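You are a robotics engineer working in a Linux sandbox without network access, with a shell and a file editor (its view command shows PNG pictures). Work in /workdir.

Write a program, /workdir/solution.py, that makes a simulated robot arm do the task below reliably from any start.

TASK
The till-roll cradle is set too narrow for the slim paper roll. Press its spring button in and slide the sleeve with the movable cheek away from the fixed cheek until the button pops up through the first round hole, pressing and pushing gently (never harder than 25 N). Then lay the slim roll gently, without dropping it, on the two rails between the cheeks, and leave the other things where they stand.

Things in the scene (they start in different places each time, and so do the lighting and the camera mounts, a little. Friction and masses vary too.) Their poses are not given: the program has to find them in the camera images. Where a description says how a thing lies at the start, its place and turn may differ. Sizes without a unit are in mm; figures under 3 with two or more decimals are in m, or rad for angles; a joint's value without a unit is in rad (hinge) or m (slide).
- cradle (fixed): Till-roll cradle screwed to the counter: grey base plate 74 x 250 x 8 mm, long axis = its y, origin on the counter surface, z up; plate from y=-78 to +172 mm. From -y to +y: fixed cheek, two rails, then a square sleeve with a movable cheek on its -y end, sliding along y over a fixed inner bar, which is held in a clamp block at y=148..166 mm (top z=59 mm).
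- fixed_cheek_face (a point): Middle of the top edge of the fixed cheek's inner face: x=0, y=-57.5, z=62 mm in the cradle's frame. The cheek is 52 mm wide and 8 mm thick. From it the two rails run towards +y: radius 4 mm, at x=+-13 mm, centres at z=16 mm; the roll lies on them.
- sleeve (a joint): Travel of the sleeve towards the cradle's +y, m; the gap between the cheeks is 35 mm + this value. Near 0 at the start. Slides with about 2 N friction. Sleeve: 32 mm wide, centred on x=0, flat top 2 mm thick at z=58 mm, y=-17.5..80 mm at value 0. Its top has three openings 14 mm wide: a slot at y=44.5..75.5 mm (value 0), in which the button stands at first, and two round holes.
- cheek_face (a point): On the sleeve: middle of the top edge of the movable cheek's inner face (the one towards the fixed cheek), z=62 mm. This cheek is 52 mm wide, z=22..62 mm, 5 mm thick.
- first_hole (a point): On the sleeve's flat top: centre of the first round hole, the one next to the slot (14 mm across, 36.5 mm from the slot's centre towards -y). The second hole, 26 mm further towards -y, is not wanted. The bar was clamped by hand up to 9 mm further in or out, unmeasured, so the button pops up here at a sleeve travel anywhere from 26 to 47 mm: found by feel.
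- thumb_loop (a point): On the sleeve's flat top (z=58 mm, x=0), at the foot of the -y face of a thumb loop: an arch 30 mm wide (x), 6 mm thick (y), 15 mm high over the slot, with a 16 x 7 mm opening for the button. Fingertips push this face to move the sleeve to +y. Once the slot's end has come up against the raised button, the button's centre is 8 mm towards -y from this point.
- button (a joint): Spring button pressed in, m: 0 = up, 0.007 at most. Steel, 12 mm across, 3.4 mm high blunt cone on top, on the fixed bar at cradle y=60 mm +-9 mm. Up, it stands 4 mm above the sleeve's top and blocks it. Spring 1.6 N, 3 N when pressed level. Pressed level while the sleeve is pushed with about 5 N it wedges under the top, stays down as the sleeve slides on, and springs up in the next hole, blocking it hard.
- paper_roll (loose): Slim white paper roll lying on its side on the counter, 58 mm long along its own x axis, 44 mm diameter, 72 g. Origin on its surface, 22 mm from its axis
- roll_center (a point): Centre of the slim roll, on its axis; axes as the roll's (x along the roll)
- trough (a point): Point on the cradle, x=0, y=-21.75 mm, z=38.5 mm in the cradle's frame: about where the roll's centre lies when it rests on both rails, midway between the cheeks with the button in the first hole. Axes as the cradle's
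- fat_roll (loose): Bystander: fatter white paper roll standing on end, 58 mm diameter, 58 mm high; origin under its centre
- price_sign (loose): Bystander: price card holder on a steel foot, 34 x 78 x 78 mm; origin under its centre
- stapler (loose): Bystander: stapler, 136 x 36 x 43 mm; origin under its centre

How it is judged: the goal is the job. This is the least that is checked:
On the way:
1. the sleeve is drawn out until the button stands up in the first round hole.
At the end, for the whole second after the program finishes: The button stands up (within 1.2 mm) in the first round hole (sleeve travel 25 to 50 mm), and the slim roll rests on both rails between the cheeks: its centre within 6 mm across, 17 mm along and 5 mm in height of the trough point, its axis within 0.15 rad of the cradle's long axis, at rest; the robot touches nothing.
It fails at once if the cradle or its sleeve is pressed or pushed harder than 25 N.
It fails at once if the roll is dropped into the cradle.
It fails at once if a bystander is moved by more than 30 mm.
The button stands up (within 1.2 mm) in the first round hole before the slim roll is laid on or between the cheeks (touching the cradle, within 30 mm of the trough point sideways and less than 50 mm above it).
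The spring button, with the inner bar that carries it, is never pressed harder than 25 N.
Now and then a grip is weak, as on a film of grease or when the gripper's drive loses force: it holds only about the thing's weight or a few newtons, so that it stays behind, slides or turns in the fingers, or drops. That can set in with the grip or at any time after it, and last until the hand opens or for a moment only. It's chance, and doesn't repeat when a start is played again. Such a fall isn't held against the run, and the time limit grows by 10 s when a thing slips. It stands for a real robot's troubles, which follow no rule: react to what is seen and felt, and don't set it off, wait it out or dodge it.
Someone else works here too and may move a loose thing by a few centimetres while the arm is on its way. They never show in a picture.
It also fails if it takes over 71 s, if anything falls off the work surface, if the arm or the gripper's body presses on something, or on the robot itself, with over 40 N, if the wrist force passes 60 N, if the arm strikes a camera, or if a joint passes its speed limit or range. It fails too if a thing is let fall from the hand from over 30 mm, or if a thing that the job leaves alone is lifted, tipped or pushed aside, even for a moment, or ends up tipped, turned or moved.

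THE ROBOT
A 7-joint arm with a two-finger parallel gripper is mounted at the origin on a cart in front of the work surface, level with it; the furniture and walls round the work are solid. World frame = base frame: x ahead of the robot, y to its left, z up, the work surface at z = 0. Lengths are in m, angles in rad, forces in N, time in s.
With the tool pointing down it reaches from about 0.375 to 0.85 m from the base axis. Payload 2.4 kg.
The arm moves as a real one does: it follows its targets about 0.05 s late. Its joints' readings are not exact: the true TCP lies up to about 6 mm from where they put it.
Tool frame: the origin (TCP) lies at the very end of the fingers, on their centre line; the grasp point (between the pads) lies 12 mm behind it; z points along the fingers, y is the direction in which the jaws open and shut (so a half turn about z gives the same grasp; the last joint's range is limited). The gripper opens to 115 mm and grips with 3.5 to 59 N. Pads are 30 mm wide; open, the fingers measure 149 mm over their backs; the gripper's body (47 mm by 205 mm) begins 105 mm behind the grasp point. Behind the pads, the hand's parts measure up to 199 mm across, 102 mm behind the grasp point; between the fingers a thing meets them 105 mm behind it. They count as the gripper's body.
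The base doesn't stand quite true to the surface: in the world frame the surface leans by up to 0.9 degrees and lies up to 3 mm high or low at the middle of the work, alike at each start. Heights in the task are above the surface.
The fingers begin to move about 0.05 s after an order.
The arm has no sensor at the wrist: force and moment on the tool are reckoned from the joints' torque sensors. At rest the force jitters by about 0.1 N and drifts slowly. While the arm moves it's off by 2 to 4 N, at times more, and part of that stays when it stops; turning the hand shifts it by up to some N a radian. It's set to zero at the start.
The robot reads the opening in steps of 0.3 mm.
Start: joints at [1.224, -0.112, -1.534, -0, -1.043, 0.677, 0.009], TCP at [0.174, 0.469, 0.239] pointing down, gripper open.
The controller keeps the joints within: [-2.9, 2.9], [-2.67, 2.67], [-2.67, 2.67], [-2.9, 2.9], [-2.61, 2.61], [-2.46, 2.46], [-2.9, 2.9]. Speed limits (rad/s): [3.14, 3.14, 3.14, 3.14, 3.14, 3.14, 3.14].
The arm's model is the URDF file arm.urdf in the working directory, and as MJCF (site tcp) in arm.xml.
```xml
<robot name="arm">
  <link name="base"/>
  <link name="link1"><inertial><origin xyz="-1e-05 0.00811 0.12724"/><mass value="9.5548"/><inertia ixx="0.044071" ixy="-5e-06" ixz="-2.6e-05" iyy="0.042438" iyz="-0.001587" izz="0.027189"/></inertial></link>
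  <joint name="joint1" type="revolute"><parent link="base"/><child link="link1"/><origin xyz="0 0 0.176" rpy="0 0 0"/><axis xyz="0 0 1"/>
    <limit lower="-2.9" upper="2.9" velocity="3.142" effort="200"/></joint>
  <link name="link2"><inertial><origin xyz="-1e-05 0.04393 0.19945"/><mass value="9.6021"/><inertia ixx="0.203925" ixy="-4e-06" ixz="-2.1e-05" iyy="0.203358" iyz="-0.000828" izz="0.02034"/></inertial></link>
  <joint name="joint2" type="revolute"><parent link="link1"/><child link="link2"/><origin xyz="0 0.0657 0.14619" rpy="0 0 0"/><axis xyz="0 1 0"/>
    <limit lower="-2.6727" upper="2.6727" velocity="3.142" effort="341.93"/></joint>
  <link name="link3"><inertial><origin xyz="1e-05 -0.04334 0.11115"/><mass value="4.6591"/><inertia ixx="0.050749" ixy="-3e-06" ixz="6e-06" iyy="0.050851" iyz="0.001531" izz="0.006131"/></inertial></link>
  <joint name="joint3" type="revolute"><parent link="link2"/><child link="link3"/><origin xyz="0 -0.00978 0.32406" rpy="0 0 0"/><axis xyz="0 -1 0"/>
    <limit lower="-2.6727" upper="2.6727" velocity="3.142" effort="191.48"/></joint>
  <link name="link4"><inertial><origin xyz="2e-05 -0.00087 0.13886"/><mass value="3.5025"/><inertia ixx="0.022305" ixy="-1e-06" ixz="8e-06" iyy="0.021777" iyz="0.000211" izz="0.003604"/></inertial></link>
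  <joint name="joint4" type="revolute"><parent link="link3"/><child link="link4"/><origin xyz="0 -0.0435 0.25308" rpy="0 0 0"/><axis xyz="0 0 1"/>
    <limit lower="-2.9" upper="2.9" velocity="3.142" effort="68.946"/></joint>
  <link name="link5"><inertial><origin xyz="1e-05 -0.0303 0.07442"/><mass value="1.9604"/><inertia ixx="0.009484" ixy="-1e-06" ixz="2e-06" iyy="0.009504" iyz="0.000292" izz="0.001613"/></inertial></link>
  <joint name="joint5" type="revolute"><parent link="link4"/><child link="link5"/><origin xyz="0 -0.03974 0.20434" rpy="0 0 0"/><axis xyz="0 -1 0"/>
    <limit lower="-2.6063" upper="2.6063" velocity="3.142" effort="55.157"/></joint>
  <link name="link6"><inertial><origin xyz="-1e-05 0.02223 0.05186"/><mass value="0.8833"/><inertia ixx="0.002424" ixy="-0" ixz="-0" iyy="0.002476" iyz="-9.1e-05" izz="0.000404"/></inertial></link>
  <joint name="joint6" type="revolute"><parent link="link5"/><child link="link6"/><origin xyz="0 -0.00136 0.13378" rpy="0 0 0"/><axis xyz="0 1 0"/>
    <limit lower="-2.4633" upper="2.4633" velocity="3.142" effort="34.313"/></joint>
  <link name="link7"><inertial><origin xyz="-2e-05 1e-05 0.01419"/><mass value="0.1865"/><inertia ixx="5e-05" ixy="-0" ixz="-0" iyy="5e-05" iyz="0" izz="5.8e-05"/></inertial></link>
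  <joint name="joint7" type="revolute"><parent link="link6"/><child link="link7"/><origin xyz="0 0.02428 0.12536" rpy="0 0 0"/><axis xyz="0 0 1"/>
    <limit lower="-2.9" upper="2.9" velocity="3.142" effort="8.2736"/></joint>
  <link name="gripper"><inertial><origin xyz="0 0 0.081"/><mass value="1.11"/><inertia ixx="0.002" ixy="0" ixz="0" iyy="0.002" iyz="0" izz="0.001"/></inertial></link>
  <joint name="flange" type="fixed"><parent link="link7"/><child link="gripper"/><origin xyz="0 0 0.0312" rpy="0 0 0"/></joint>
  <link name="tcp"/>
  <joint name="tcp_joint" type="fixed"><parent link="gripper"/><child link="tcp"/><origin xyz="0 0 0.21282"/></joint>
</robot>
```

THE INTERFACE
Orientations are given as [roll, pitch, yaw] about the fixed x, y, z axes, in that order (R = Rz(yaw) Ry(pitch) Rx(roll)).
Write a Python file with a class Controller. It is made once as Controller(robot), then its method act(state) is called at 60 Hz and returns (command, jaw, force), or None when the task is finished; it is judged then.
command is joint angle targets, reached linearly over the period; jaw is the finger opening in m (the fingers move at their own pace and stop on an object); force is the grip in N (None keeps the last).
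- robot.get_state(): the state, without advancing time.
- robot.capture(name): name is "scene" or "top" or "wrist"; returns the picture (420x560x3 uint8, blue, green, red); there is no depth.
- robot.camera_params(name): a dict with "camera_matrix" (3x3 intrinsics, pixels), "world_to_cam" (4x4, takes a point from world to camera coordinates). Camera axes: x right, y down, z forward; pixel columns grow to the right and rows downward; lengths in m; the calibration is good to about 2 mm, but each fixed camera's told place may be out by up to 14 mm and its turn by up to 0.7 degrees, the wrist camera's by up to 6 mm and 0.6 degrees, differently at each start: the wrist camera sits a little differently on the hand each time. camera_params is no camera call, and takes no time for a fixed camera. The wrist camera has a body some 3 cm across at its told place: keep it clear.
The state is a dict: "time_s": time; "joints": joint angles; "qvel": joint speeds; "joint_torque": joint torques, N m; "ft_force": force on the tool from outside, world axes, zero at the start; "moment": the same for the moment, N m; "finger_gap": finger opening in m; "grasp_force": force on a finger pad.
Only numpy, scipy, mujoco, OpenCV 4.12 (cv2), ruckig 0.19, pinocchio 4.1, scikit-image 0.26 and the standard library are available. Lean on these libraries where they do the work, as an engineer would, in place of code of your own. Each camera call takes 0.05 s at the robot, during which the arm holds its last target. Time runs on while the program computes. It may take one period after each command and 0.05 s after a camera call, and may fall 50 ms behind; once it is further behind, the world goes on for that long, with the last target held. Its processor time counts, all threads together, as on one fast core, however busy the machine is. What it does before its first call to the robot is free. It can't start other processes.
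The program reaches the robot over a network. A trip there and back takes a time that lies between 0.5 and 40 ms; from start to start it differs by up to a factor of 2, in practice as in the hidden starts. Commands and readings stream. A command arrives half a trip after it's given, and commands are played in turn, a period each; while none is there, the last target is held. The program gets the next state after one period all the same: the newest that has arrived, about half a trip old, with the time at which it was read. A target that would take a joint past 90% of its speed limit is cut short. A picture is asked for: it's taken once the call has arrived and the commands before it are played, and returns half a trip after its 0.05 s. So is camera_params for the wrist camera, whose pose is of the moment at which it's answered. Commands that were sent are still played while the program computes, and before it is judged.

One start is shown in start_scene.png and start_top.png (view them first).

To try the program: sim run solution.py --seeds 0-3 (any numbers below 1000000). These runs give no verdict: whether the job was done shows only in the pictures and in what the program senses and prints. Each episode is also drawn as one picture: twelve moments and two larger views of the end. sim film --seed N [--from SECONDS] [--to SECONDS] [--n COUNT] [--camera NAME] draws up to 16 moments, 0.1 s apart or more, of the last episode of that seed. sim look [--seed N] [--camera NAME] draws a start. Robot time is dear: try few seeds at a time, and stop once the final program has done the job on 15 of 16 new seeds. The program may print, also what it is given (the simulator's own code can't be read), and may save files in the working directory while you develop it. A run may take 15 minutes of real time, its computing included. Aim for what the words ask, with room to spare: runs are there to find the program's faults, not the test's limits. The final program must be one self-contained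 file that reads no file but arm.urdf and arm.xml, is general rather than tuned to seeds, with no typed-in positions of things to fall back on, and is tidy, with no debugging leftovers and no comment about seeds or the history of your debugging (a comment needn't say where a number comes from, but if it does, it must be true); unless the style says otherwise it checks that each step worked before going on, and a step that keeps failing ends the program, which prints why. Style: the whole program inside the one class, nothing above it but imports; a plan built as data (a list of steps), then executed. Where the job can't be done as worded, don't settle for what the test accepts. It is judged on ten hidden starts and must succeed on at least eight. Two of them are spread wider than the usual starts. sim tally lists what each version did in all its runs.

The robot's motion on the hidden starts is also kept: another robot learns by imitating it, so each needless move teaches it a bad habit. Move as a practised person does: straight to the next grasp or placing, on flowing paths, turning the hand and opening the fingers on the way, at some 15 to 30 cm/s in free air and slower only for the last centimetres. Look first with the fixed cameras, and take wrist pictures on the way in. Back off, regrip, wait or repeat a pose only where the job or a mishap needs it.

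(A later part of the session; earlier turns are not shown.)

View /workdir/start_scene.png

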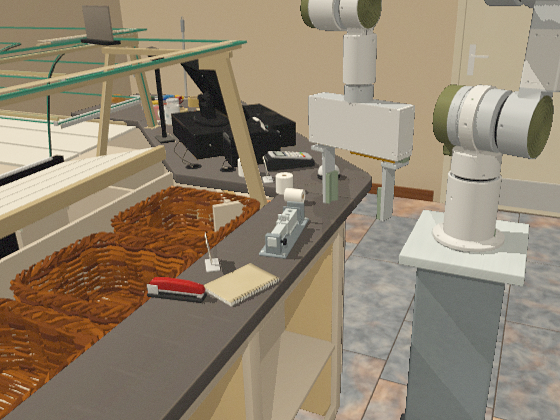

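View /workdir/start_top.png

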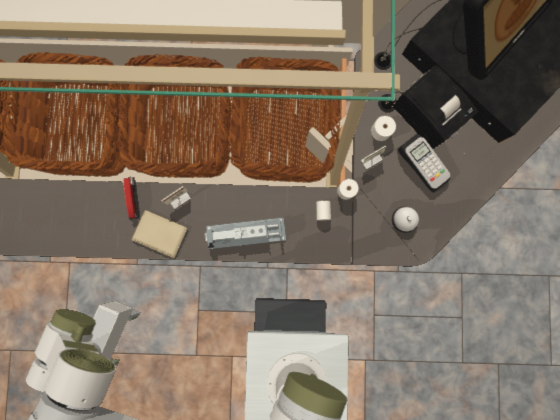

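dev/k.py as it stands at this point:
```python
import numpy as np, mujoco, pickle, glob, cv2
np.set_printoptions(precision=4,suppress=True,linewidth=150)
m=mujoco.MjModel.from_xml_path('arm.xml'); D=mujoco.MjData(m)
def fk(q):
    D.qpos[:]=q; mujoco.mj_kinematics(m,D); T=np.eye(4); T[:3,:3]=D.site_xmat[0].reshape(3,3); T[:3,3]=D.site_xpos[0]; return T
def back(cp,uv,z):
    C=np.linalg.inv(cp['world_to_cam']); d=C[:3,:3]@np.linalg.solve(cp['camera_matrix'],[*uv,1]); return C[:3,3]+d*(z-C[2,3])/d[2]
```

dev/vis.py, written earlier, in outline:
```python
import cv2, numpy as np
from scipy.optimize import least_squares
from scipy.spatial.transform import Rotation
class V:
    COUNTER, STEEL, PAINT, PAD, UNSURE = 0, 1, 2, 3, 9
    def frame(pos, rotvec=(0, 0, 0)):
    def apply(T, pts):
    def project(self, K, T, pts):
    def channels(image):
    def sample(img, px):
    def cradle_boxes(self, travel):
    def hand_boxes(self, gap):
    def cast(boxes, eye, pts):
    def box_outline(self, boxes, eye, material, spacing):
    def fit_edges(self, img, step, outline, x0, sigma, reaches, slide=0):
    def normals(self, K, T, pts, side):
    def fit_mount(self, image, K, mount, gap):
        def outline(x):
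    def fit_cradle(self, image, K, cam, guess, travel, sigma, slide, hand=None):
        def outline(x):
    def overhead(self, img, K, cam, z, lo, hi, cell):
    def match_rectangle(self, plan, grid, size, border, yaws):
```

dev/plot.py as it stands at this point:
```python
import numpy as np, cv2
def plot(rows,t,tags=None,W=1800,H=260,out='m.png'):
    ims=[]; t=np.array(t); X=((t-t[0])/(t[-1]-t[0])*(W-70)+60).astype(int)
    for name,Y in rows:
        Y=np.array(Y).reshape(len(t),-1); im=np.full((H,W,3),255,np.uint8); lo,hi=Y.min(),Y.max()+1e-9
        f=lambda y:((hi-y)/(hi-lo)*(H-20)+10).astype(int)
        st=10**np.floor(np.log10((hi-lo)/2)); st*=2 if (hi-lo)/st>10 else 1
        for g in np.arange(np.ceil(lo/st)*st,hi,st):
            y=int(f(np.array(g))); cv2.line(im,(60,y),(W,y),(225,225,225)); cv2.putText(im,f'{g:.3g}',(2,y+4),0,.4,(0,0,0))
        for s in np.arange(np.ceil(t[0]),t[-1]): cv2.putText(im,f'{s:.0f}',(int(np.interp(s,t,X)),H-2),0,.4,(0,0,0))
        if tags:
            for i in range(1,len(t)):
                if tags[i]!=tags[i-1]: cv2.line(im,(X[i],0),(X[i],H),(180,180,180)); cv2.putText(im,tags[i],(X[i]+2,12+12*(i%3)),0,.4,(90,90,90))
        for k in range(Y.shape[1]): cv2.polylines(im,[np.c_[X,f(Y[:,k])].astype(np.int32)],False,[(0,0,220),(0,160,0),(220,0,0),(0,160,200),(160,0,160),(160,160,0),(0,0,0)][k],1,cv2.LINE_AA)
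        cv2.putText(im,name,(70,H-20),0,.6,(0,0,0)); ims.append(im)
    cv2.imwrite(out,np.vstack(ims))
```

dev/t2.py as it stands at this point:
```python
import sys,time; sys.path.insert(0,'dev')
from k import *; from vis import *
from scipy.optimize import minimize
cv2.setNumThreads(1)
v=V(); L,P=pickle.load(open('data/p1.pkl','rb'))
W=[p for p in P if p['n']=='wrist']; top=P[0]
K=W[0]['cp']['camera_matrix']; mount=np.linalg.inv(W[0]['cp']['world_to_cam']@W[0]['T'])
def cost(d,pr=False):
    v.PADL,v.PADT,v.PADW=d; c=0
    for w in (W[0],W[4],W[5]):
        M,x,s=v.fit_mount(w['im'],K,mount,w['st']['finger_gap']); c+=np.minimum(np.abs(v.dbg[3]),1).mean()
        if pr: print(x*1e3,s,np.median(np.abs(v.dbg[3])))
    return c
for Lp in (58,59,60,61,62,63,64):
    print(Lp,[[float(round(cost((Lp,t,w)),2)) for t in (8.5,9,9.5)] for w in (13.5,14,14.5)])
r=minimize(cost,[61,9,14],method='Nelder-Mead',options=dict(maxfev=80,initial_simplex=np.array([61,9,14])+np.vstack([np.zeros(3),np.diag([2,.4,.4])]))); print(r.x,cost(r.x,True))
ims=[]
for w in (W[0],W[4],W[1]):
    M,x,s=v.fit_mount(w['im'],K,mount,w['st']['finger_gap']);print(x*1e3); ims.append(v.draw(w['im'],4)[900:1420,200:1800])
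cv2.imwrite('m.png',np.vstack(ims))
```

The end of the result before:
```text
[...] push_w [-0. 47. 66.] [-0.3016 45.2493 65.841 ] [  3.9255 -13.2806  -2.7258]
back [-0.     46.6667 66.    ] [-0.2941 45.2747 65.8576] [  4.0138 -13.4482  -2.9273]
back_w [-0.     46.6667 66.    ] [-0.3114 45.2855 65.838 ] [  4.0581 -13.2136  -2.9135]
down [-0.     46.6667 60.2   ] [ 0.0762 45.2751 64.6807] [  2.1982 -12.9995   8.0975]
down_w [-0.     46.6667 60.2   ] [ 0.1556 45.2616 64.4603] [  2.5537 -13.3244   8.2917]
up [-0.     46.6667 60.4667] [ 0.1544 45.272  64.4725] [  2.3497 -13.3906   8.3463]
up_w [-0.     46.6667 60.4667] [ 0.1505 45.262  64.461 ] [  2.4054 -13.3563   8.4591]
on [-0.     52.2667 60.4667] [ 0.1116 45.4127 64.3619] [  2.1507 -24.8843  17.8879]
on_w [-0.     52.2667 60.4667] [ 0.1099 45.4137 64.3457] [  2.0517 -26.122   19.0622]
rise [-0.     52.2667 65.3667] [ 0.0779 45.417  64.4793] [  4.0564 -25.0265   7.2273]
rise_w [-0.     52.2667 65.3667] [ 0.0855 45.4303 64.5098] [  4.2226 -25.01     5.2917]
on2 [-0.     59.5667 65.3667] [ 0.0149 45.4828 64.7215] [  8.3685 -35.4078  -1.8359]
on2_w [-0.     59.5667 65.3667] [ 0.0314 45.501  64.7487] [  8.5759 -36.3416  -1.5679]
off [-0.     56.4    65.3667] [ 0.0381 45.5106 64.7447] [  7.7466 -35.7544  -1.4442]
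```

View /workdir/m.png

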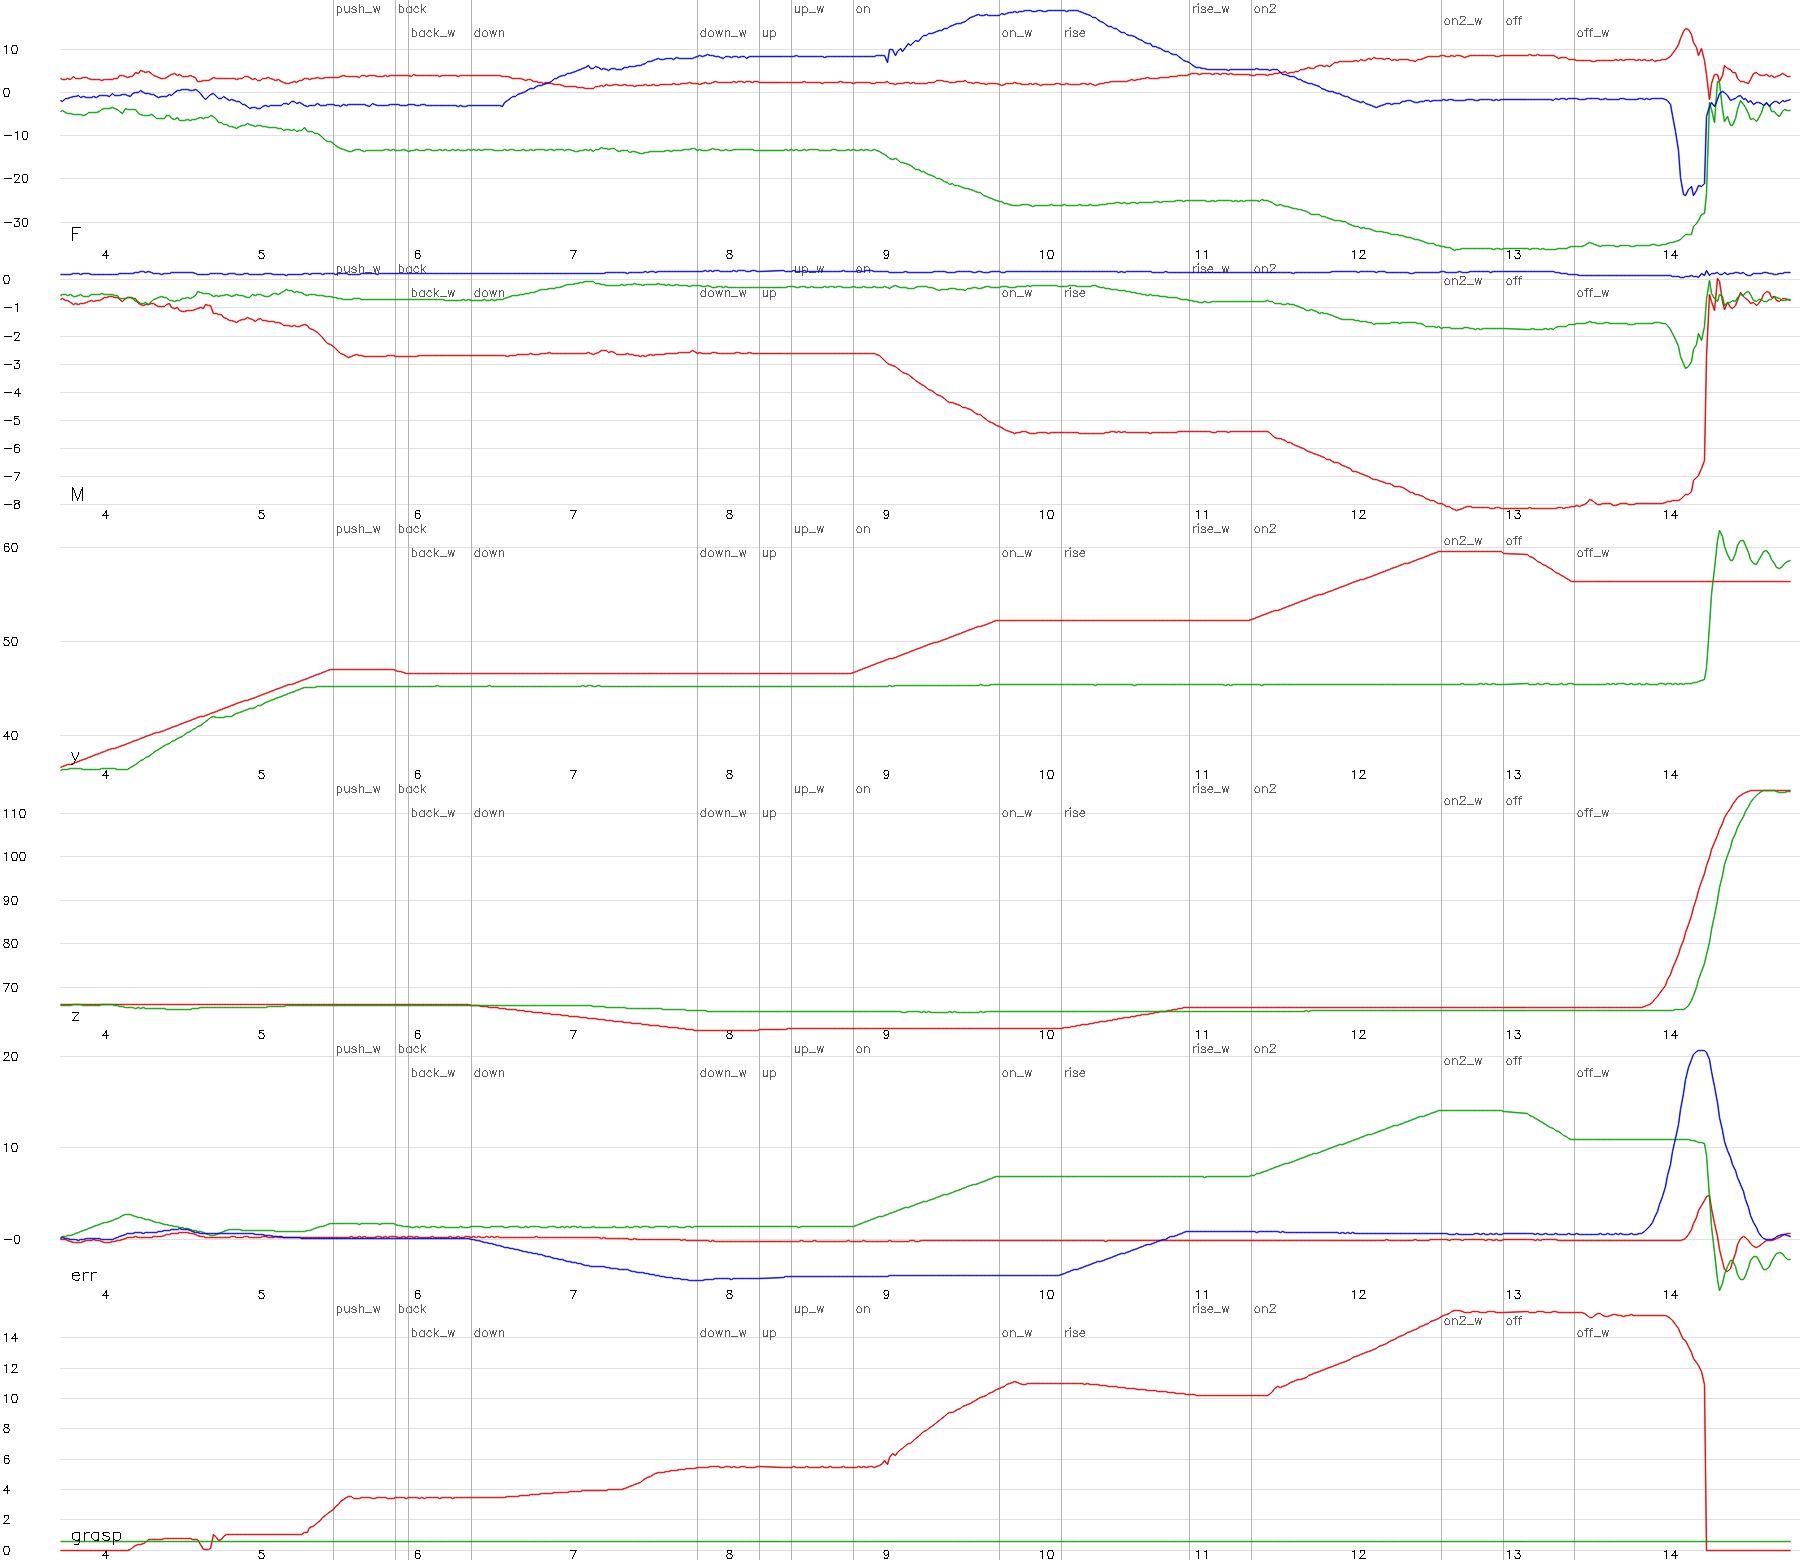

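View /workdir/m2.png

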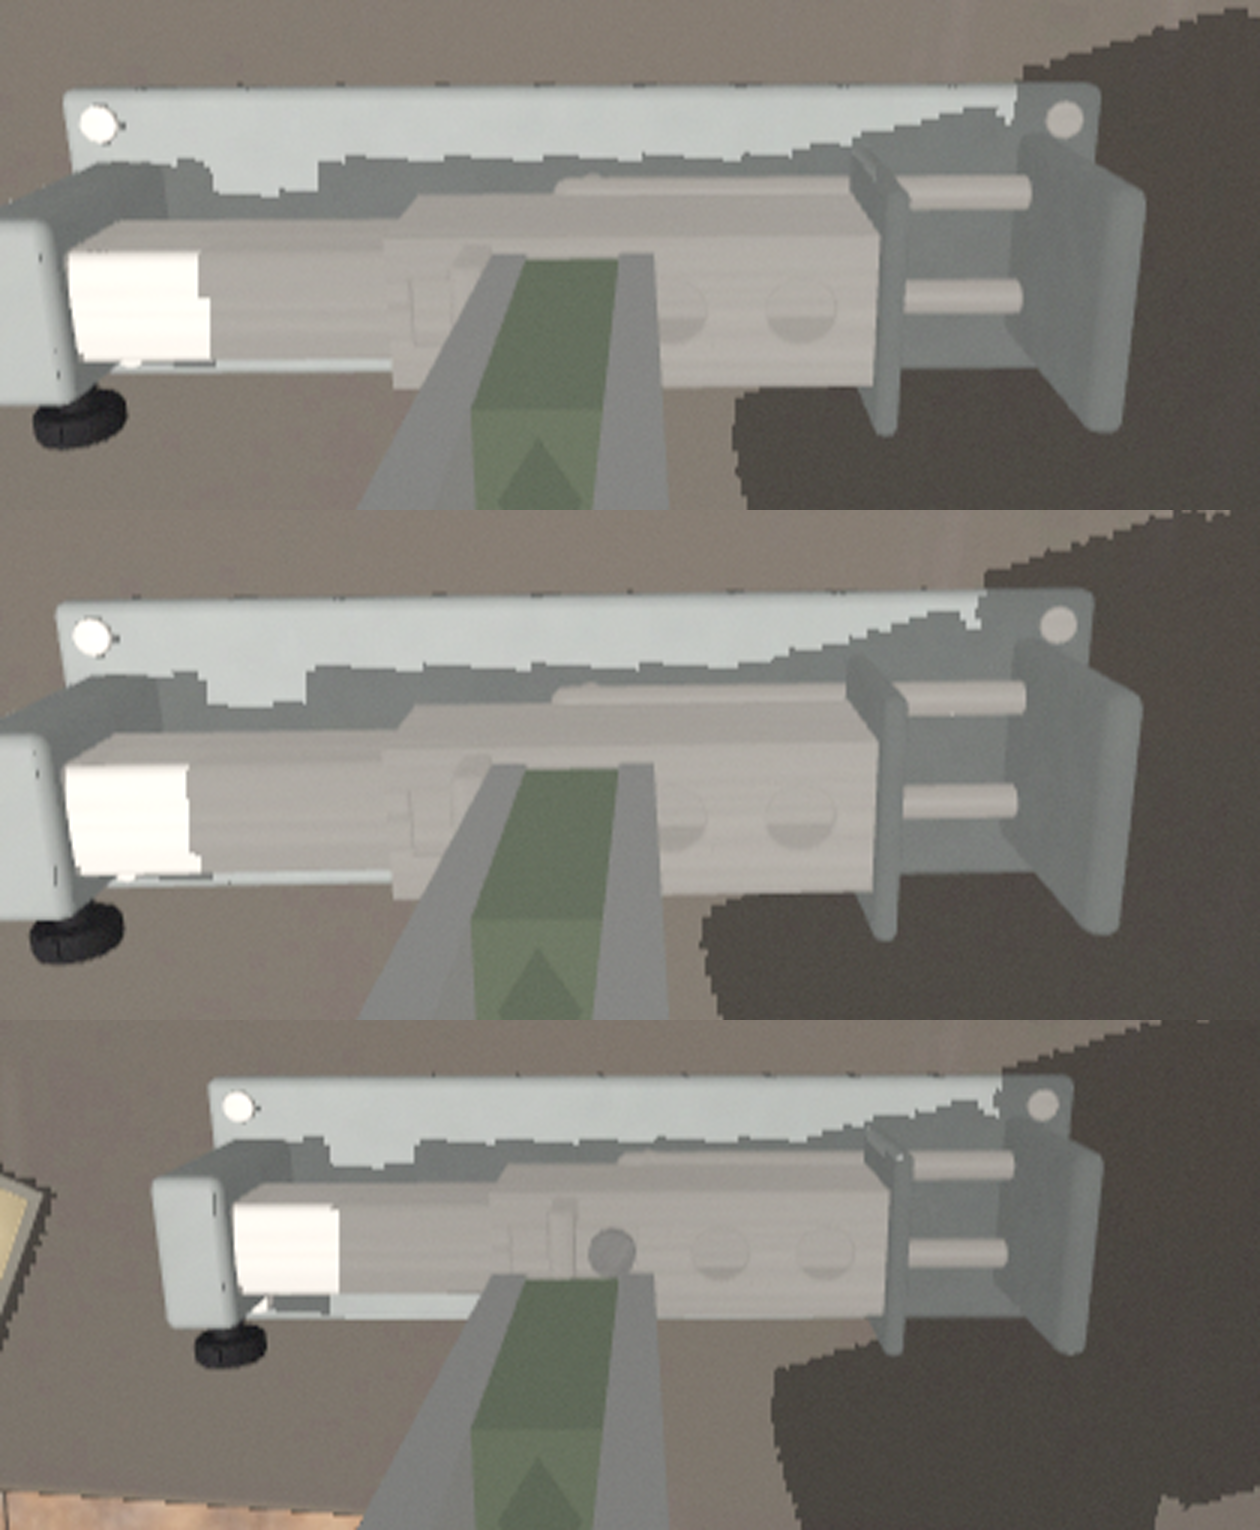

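```bash
cd /workdir; cat > dev/t5.py <<'E'
import sys,time; sys.path.insert(0,'dev')
from k import *; from vis import *
cv2.setNumThreads(1)
v=V(); L,P=pickle.load(open('data/p1.pkl','rb')); top=P[0]
Kt,ct=top['cp']['camera_matrix'],top['cp']['world_to_cam']
ims=[]
for i in range(48):
    im=cv2.imread(f'looks/top_{i}.png'); hue,lum=v.channels(im); t=time.time()
    plan,grid=v.overhead(hue,Kt,ct,0.01,(0.3,-0.5),(0.85,0.7),0.006)
    b=v.match_rectangle(plan,grid,(0.074,0.25),0.014,np.arange(-.8,.81,.1)); t1=time.time()-t;t=time.time()
    plan,grid=v.overhead(lum,Kt,ct,0.022,(0.3,-0.5),(0.85,0.7),0.004)
    r=v.match_rectangle(plan,grid,(0.058,0.044),0.008,np.arange(0,np.pi,np.pi/12)); t2=time.time()-t
    p=plan.copy(); 
    far=[a for a in v.all if np.linalg.norm(a[1]-r[1])>.03]
    print(i,round(float(b[0]),2),b[1][:2],round(b[2],1),'|',round(float(r[0]),2),r[1][:2],round(r[2],2),(round(float(max(a[0] for a in far)),2),max(far,key=lambda a:a[0])[1][:2]) if far else '',round(t1,2),round(t2,2))
    R=v.frame(r[1],(0,0,r[2])); g=np.stack(np.meshgrid(np.arange(-.075,.075,.0007),np.arange(-.075,.075,.0007),[0],indexing='ij'),-1)[:,:,0]
    c=v.sample(im,v.project(Kt,ct@R,g))
    for sg in (-1,1): cv2.rectangle(c,(int(107+sg*27/.7),int(107-15/.7)),(int(107+sg*43/.7),int(107+15/.7)),(0,0,255))
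    cv2.putText(c,str(i),(3,15),0,.5,(0,255,255)); ims.append(c)
cv2.imwrite('m.png',np.vstack([np.hstack(ims[i*8:i*8+8]) for i in range(6)]))
S=[p for p in P if p['n']=='scene'][0]
cv2.imwrite('m2.png',np.hstack([cv2.resize(top['im'][40:220,300:440],None,fx=5,fy=5,interpolation=cv2.INTER_CUBIC),cv2.resize(pickle.load(open(glob.glob('data/p0*')[0],'rb'))['scene'][0][40:220,160:320],None,fx=5,fy=5,interpolation=cv2.INTER_CUBIC)]))
E
python3 dev/t5.py
```

View /workdir/m.png

View /workdir/m2.png

```text
0 0.88 [0.492 0.184] 0.1 | 0.88 [ 0.416 -0.252] 1.83 (0.69, array([ 0.704, -0.424])) 0.06 0.08
1 0.91 [0.57  0.166] 0.2 | 0.92 [ 0.536 -0.184] 1.05 (0.73, array([ 0.748, -0.196])) 0.06 0.08
2 0.89 [0.534 0.16 ] -0.2 | 0.93 [ 0.548 -0.072] 1.31 (0.77, array([0.736, 0.184])) 0.06 0.08
3 0.97 [0.588 0.154] -0.0 | 0.9 [ 0.484 -0.14 ] 2.62 (0.69, array([ 0.732, -0.412])) 0.06 0.08
4 0.92 [0.51 0.13] -0.0 | 0.91 [ 0.456 -0.184] 1.05 (0.69, array([ 0.608, -0.1  ])) 0.06 0.08
5 0.88 [0.534 0.13 ] -0.1 | 0.91 [ 0.62  -0.236] 1.05 (0.72, array([ 0.54, -0.32])) 0.06 0.08
6 0.98 [0.522 0.064] 0.1 | 0.93 [ 0.444 -0.204] 1.05 (0.73, array([ 0.624, -0.108])) 0.06 0.08
7 0.95 [0.54  0.142] -0.1 | 0.91 [ 0.46  -0.072] 1.57 (0.7, array([ 0.556, -0.304])) 0.06 0.08
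8 0.87 [0.534 0.208] -0.0 | 0.92 [ 0.484 -0.068] 1.05 (0.71, array([0.54 , 0.172])) 0.06 0.08
9 0.94 [0.516 0.13 ] 0.1 | 0.91 [ 0.608 -0.272] 2.36 (0.71, array([ 0.536, -0.34 ])) 0.06 0.08
10 0.96 [0.552 0.178] 0.1 | 0.88 [ 0.58  -0.068] 2.62 (0.75, array([0.56 , 0.444])) 0.06 0.08
11 0.84 [0.444 0.196] -0.0 | 0.86 [ 0.488 -0.212] 1.83 (0.69, array([ 0.6  , -0.128])) 0.06 0.08
12 0.92 [0.51  0.154] -0.2 | 0.91 [ 0.62  -0.284] 1.83 (0.72, array([ 0.524, -0.312])) 0.06 0.08
13 0.92 [0.582 0.22 ] -0.1 | 0.9 [ 0.676 -0.288] 2.62 (0.72, array([0.584, 0.192])) 0.06 0.08
14 0.93 [0.444 0.124] 0.2 | 0.9 [ 0.508 -0.224] 0.0 (0.76, array([0.544, 0.4  ])) 0.06 0.08
15 0.9 [0.534 0.232] -0.2 | 0.89 [ 0.52 -0.1 ] 0.0 (0.7, array([ 0.544, -0.34 ])) 0.06 0.08
16 0.94 [0.552 0.196] 0.1 | 0.9 [ 0.464 -0.032] 0.52 (0.72, array([ 0.62, -0.12])) 0.06 0.08
17 0.9 [0.57  0.208] -0.1 | 0.89 [ 0.5   -0.076] 1.31 (0.69, array([ 0.56 , -0.336])) 0.06 0.08
18 0.96 [0.468 0.154] -0.0 | 0.92 [ 0.5   -0.228] 0.26 (0.72, array([ 0.72 , -0.212])) 0.06 0.08
19 0.93 [0.516 0.202] -0.1 | 0.94 [ 0.444 -0.224] 0.52 (0.71, array([ 0.54 , -0.316])) 0.06 0.08
20 0.92 [0.456 0.136] 0.1 | 0.86 [ 0.604 -0.204] 2.36 (0.81, array([0.588, 0.392])) 0.06 0.08
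21 0.95 [0.504 0.202] -0.0 | 0.89 [ 0.42  -0.288] 1.57 (0.73, array([ 0.508, -0.308])) 0.06 0.08
22 0.97 [0.468 0.184] -0.0 | 0.92 [ 0.428 -0.076] 2.36 (0.71, array([ 0.592, -0.14 ])) 0.06 0.08
23 0.9 [0.498 0.232] -0.0 | 0.85 [ 0.592 -0.212] 2.36 (0.75, array([0.604, 0.392])) 0.06 0.08
24 0.97 [0.558 0.07 ] -0.0 | 0.88 [ 0.528 -0.176] 1.57 (0.69, array([ 0.62 , -0.124])) 0.06 0.08
25 0.9 [0.54  0.076] -0.1 | 0.9 [ 0.512 -0.172] 1.31 (0.77, array([ 0.72 , -0.192])) 0.06 0.08
26 0.93 [0.528 0.088] 0.1 | 0.89 [ 0.46  -0.168] 1.31 (0.71, array([ 0.612, -0.112])) 0.06 0.08
27 0.93 [0.54 0.13] 0.1 | 0.91 [ 0.504 -0.184] 2.62 (0.73, array([ 0.544, -0.304])) 0.06 0.07
28 0.91 [0.552 0.166] -0.2 | 0.89 [ 0.456 -0.168] 1.83 (0.71, array([ 0.552, -0.308])) 0.05 0.08
29 0.93 [0.552 0.232] 0.1 | 0.93 [ 0.416 -0.252] 0.0 (0.72, array([ 0.704, -0.212])) 0.06 0.08
30 0.89 [0.528 0.118] -0.2 | 0.91 [ 0.592 -0.212] 1.05 (0.74, array([ 0.724, -0.216])) 0.06 0.08
31 0.89 [0.468 0.16 ] -0.2 | 0.87 [ 0.496 -0.192] 1.57 (0.74, array([ 0.54 , -0.312])) 0.06 0.08
32 0.91 [0.462 0.208] 0.1 | 0.94 [ 0.488 -0.076] 0.52 (0.68, array([ 0.612, -0.084])) 0.06 0.08
33 0.9 [0.456 0.064] -0.1 | 0.91 [ 0.508 -0.116] 0.52 (0.74, array([ 0.7 , -0.22])) 0.06 0.08
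34 0.92 [0.54  0.178] 0.2 | 0.91 [ 0.496 -0.188] 0.52 (0.73, array([0.556, 0.144])) 0.06 0.08
35 0.96 [0.504 0.1  ] 0.2 | 0.92 [ 0.436 -0.276] 2.88 (0.7, array([ 0.612, -0.092])) 0.06 0.08
36 0.93 [0.522 0.214] -0.2 | 0.92 [ 0.476 -0.072] 2.88 (0.71, array([ 0.528, -0.34 ])) 0.06 0.08
37 0.94 [0.528 0.166] -0.1 | 0.93 [ 0.456 -0.216] 0.26 (0.7, array([ 0.608, -0.156])) 0.06 0.08
38 0.91 [0.456 0.01 ] 0.1 | 0.94 [ 0.444 -0.26 ] 0.26 (0.68, array([ 0.608, -0.164])) 0.06 0.08
39 0.95 [0.516 0.166] -0.2 | 0.91 [ 0.492 -0.184] 1.05 (0.7, array([ 0.628, -0.172])) 0.06 0.08
40 0.92 [0.456 0.136] -0.0 | 0.9 [ 0.492 -0.176] 1.83 (0.7, array([ 0.584, -0.172])) 0.06 0.08
41 0.89 [0.474 0.124] 0.1 | 0.91 [ 0.416 -0.216] 1.31 (0.71, array([ 0.604, -0.14 ])) 0.06 0.08
42 0.93 [0.552 0.124] 0.1 | 0.89 [ 0.468 -0.148] 1.31 (0.71, array([ 0.508, -0.32 ])) 0.06 0.08
43 0.93 [0.522 0.208] -0.1 | 0.91 [ 0.508 -0.236] 0.79 (0.72, array([ 0.632, -0.12 ])) 0.06 0.08
44 0.9 [0.492 0.034] 0.1 | 0.92 [ 0.496 -0.228] 2.62 (0.71, array([ 0.632, -0.144])) 0.06 0.08
45 0.95 [ 0.444 -0.002] 0.1 | 0.86 [ 0.484 -0.22 ] 2.09 (0.69, array([ 0.708, -0.396])) 0.06 0.08
46 0.92 [0.498 0.034] -0.2 | 0.89 [ 0.66  -0.236] 1.31 (0.72, array([ 0.556, -0.34 ])) 0.06 0.08
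47 0.9 [0.474 0.1  ] -0.1 | 0.93 [ 0.512 -0.096] 2.88 (0.71, array([ 0.744, -0.424])) 0.06 0.08
```

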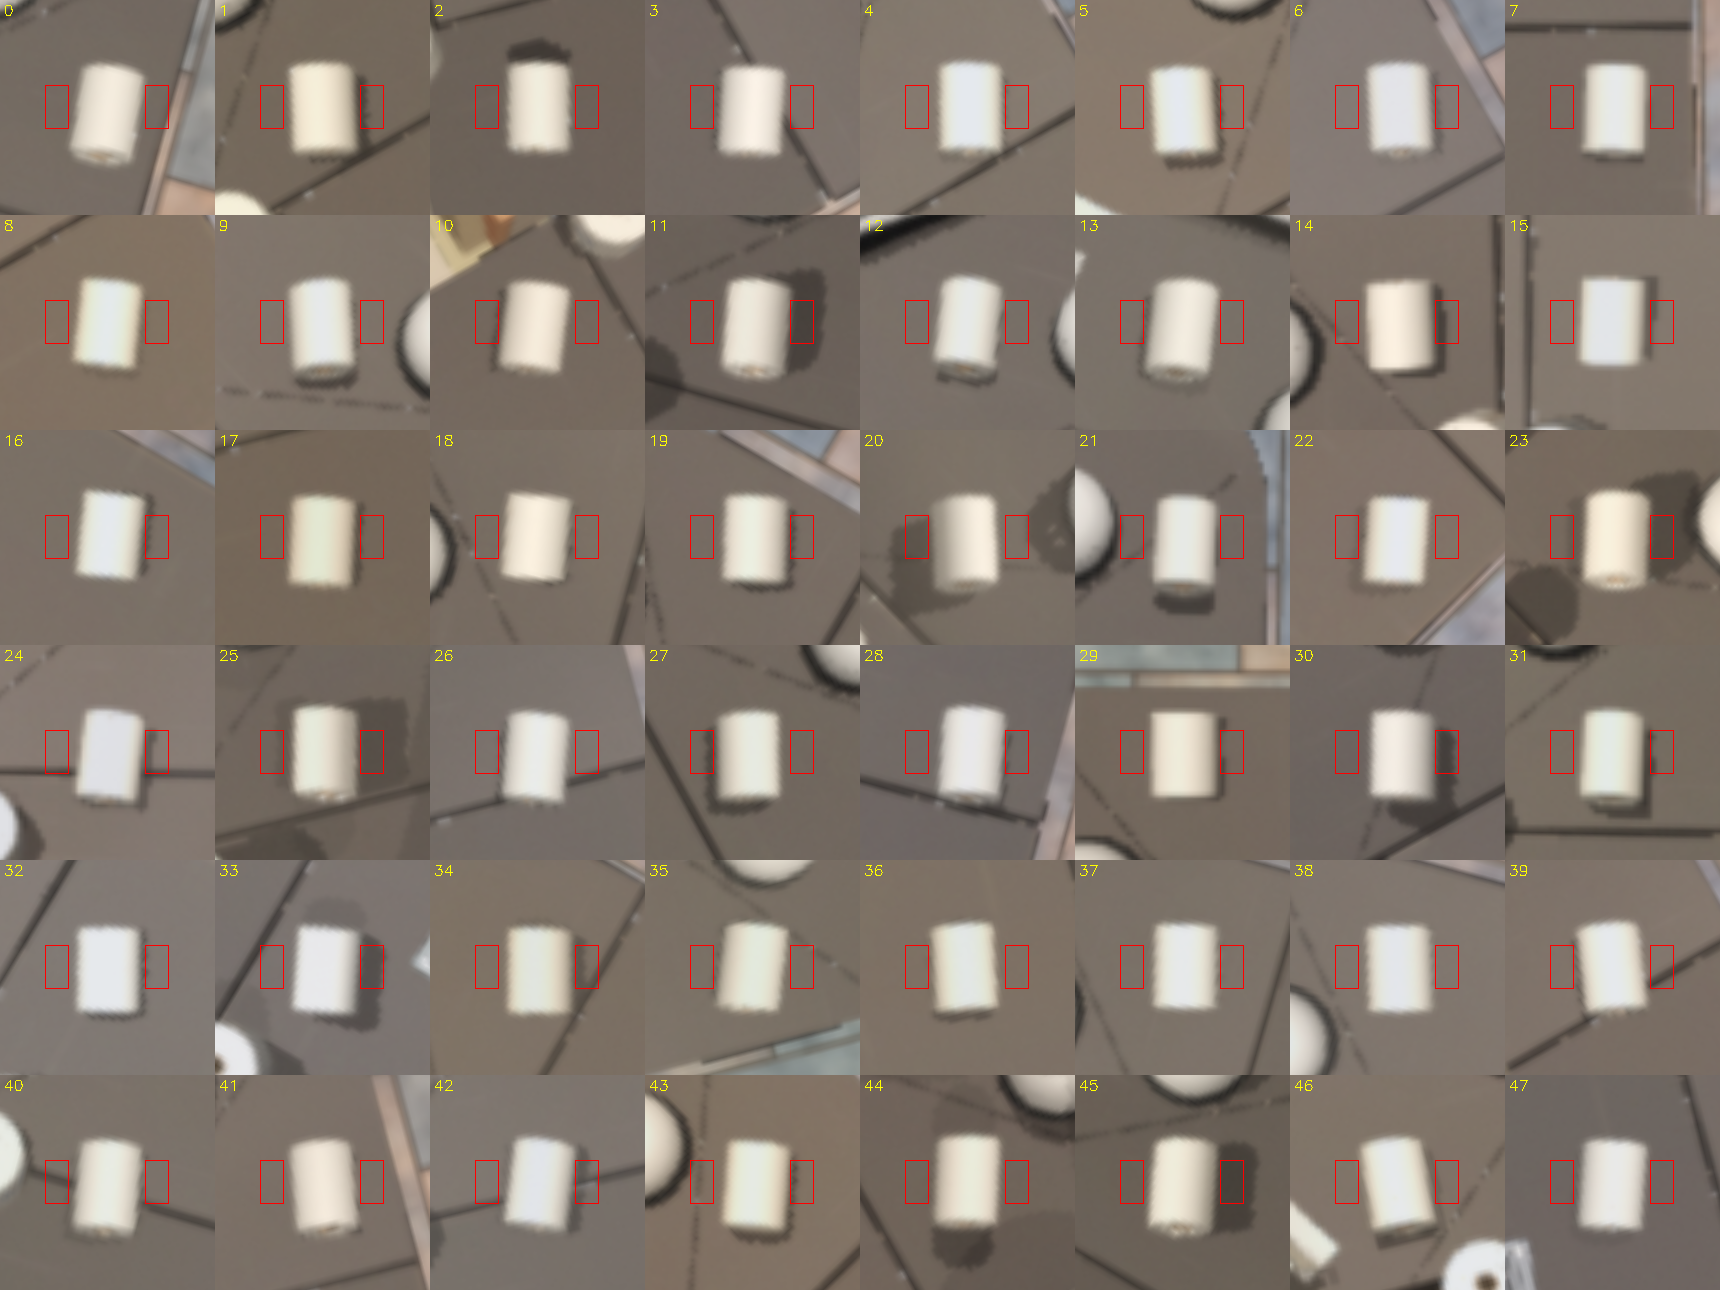

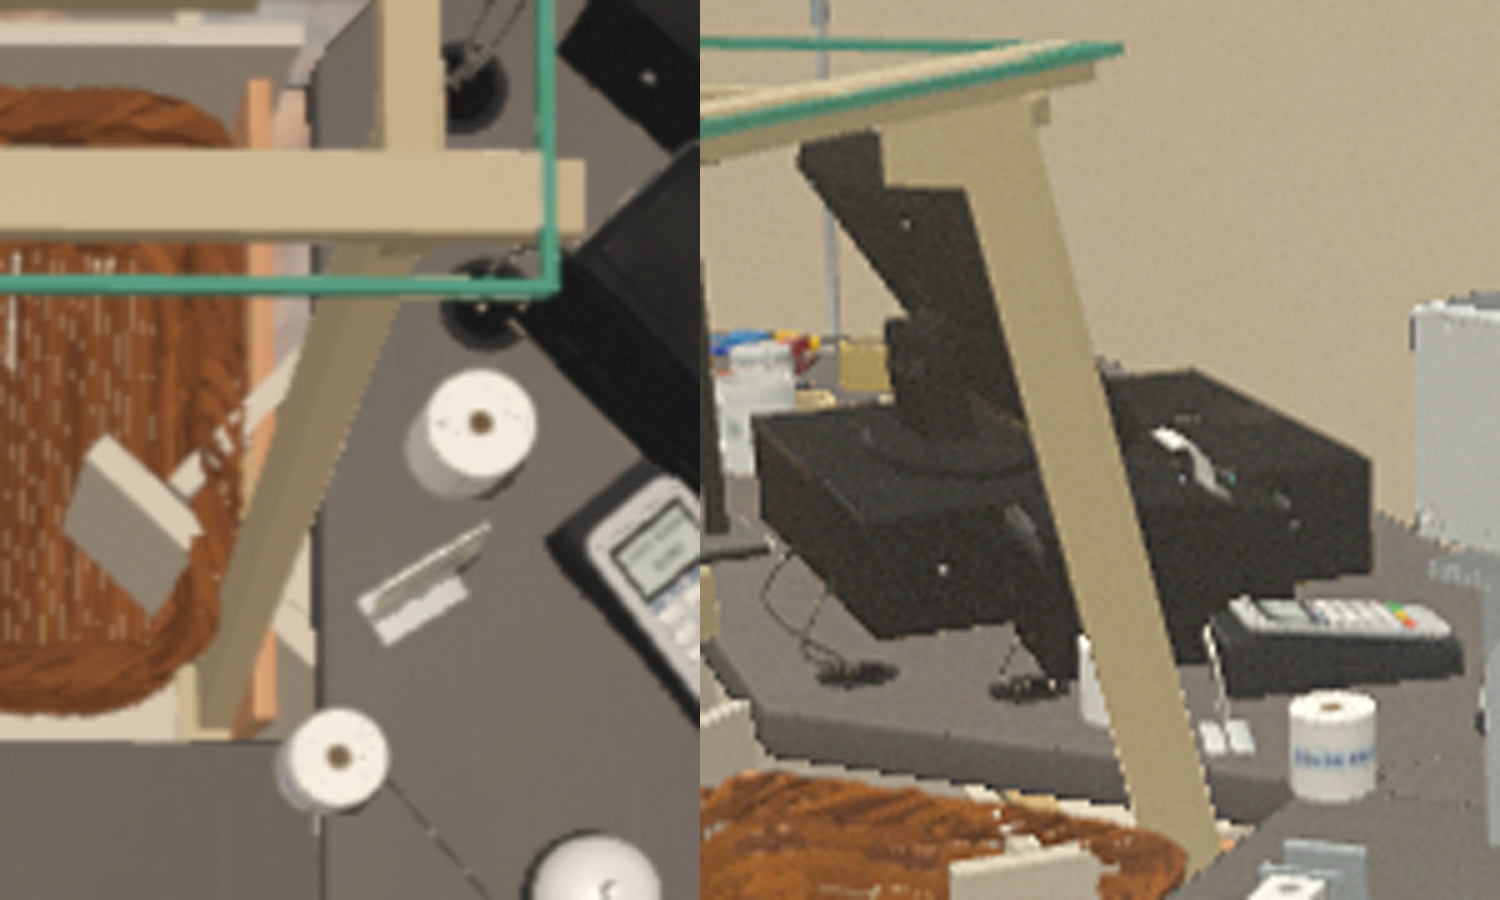

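```bash
cd /workdir; python3 -c "
import sys; sys.path.insert(0,'dev')
from k import *
d=pickle.load(open(glob.glob('data/p0*')[0],'rb'))
Pm=[d[n][1]['camera_matrix']@d[n][1]['world_to_cam'][:3] for n in ('top','scene')]
for a,b in [((343.6,185.6),(263.6,210)),((380,91),(228,65)),((411,98),(244,50)),((367.6,191.4),(286,181.4)),((421,218),(326.6,169))]:
    X=cv2.triangulatePoints(*Pm,np.array(a,float),np.array(b,float)).ravel(); print(X[:3]/X[3])
from plot import plot
L,P=pickle.load(open('data/p1.pkl','rb')); t=[l['time_s'] for l in L]; g=lambda k:np.array([l[k] for l in L])
x=g('x');p=g('p')[:,:3]; pl=np.array([np.interp(np.array(t)-0.11,t,p[:,i]) for i in range(3)]).T
plot([('err',(p-x)*1e3),('err lag',(pl-x)*1e3),('F',g('ft_force')),('grasp',g('grasp_force'))],t)
"
```

View /workdir/m.png

```text
[ 0.6397 -0.1113 -0.044 ]
[ 0.7681 -0.1312  0.4248]
[ 0.7379 -0.1869  0.4654]
[ 0.5954 -0.1774  0.0414]
[ 0.5105 -0.3383  0.0457]
```

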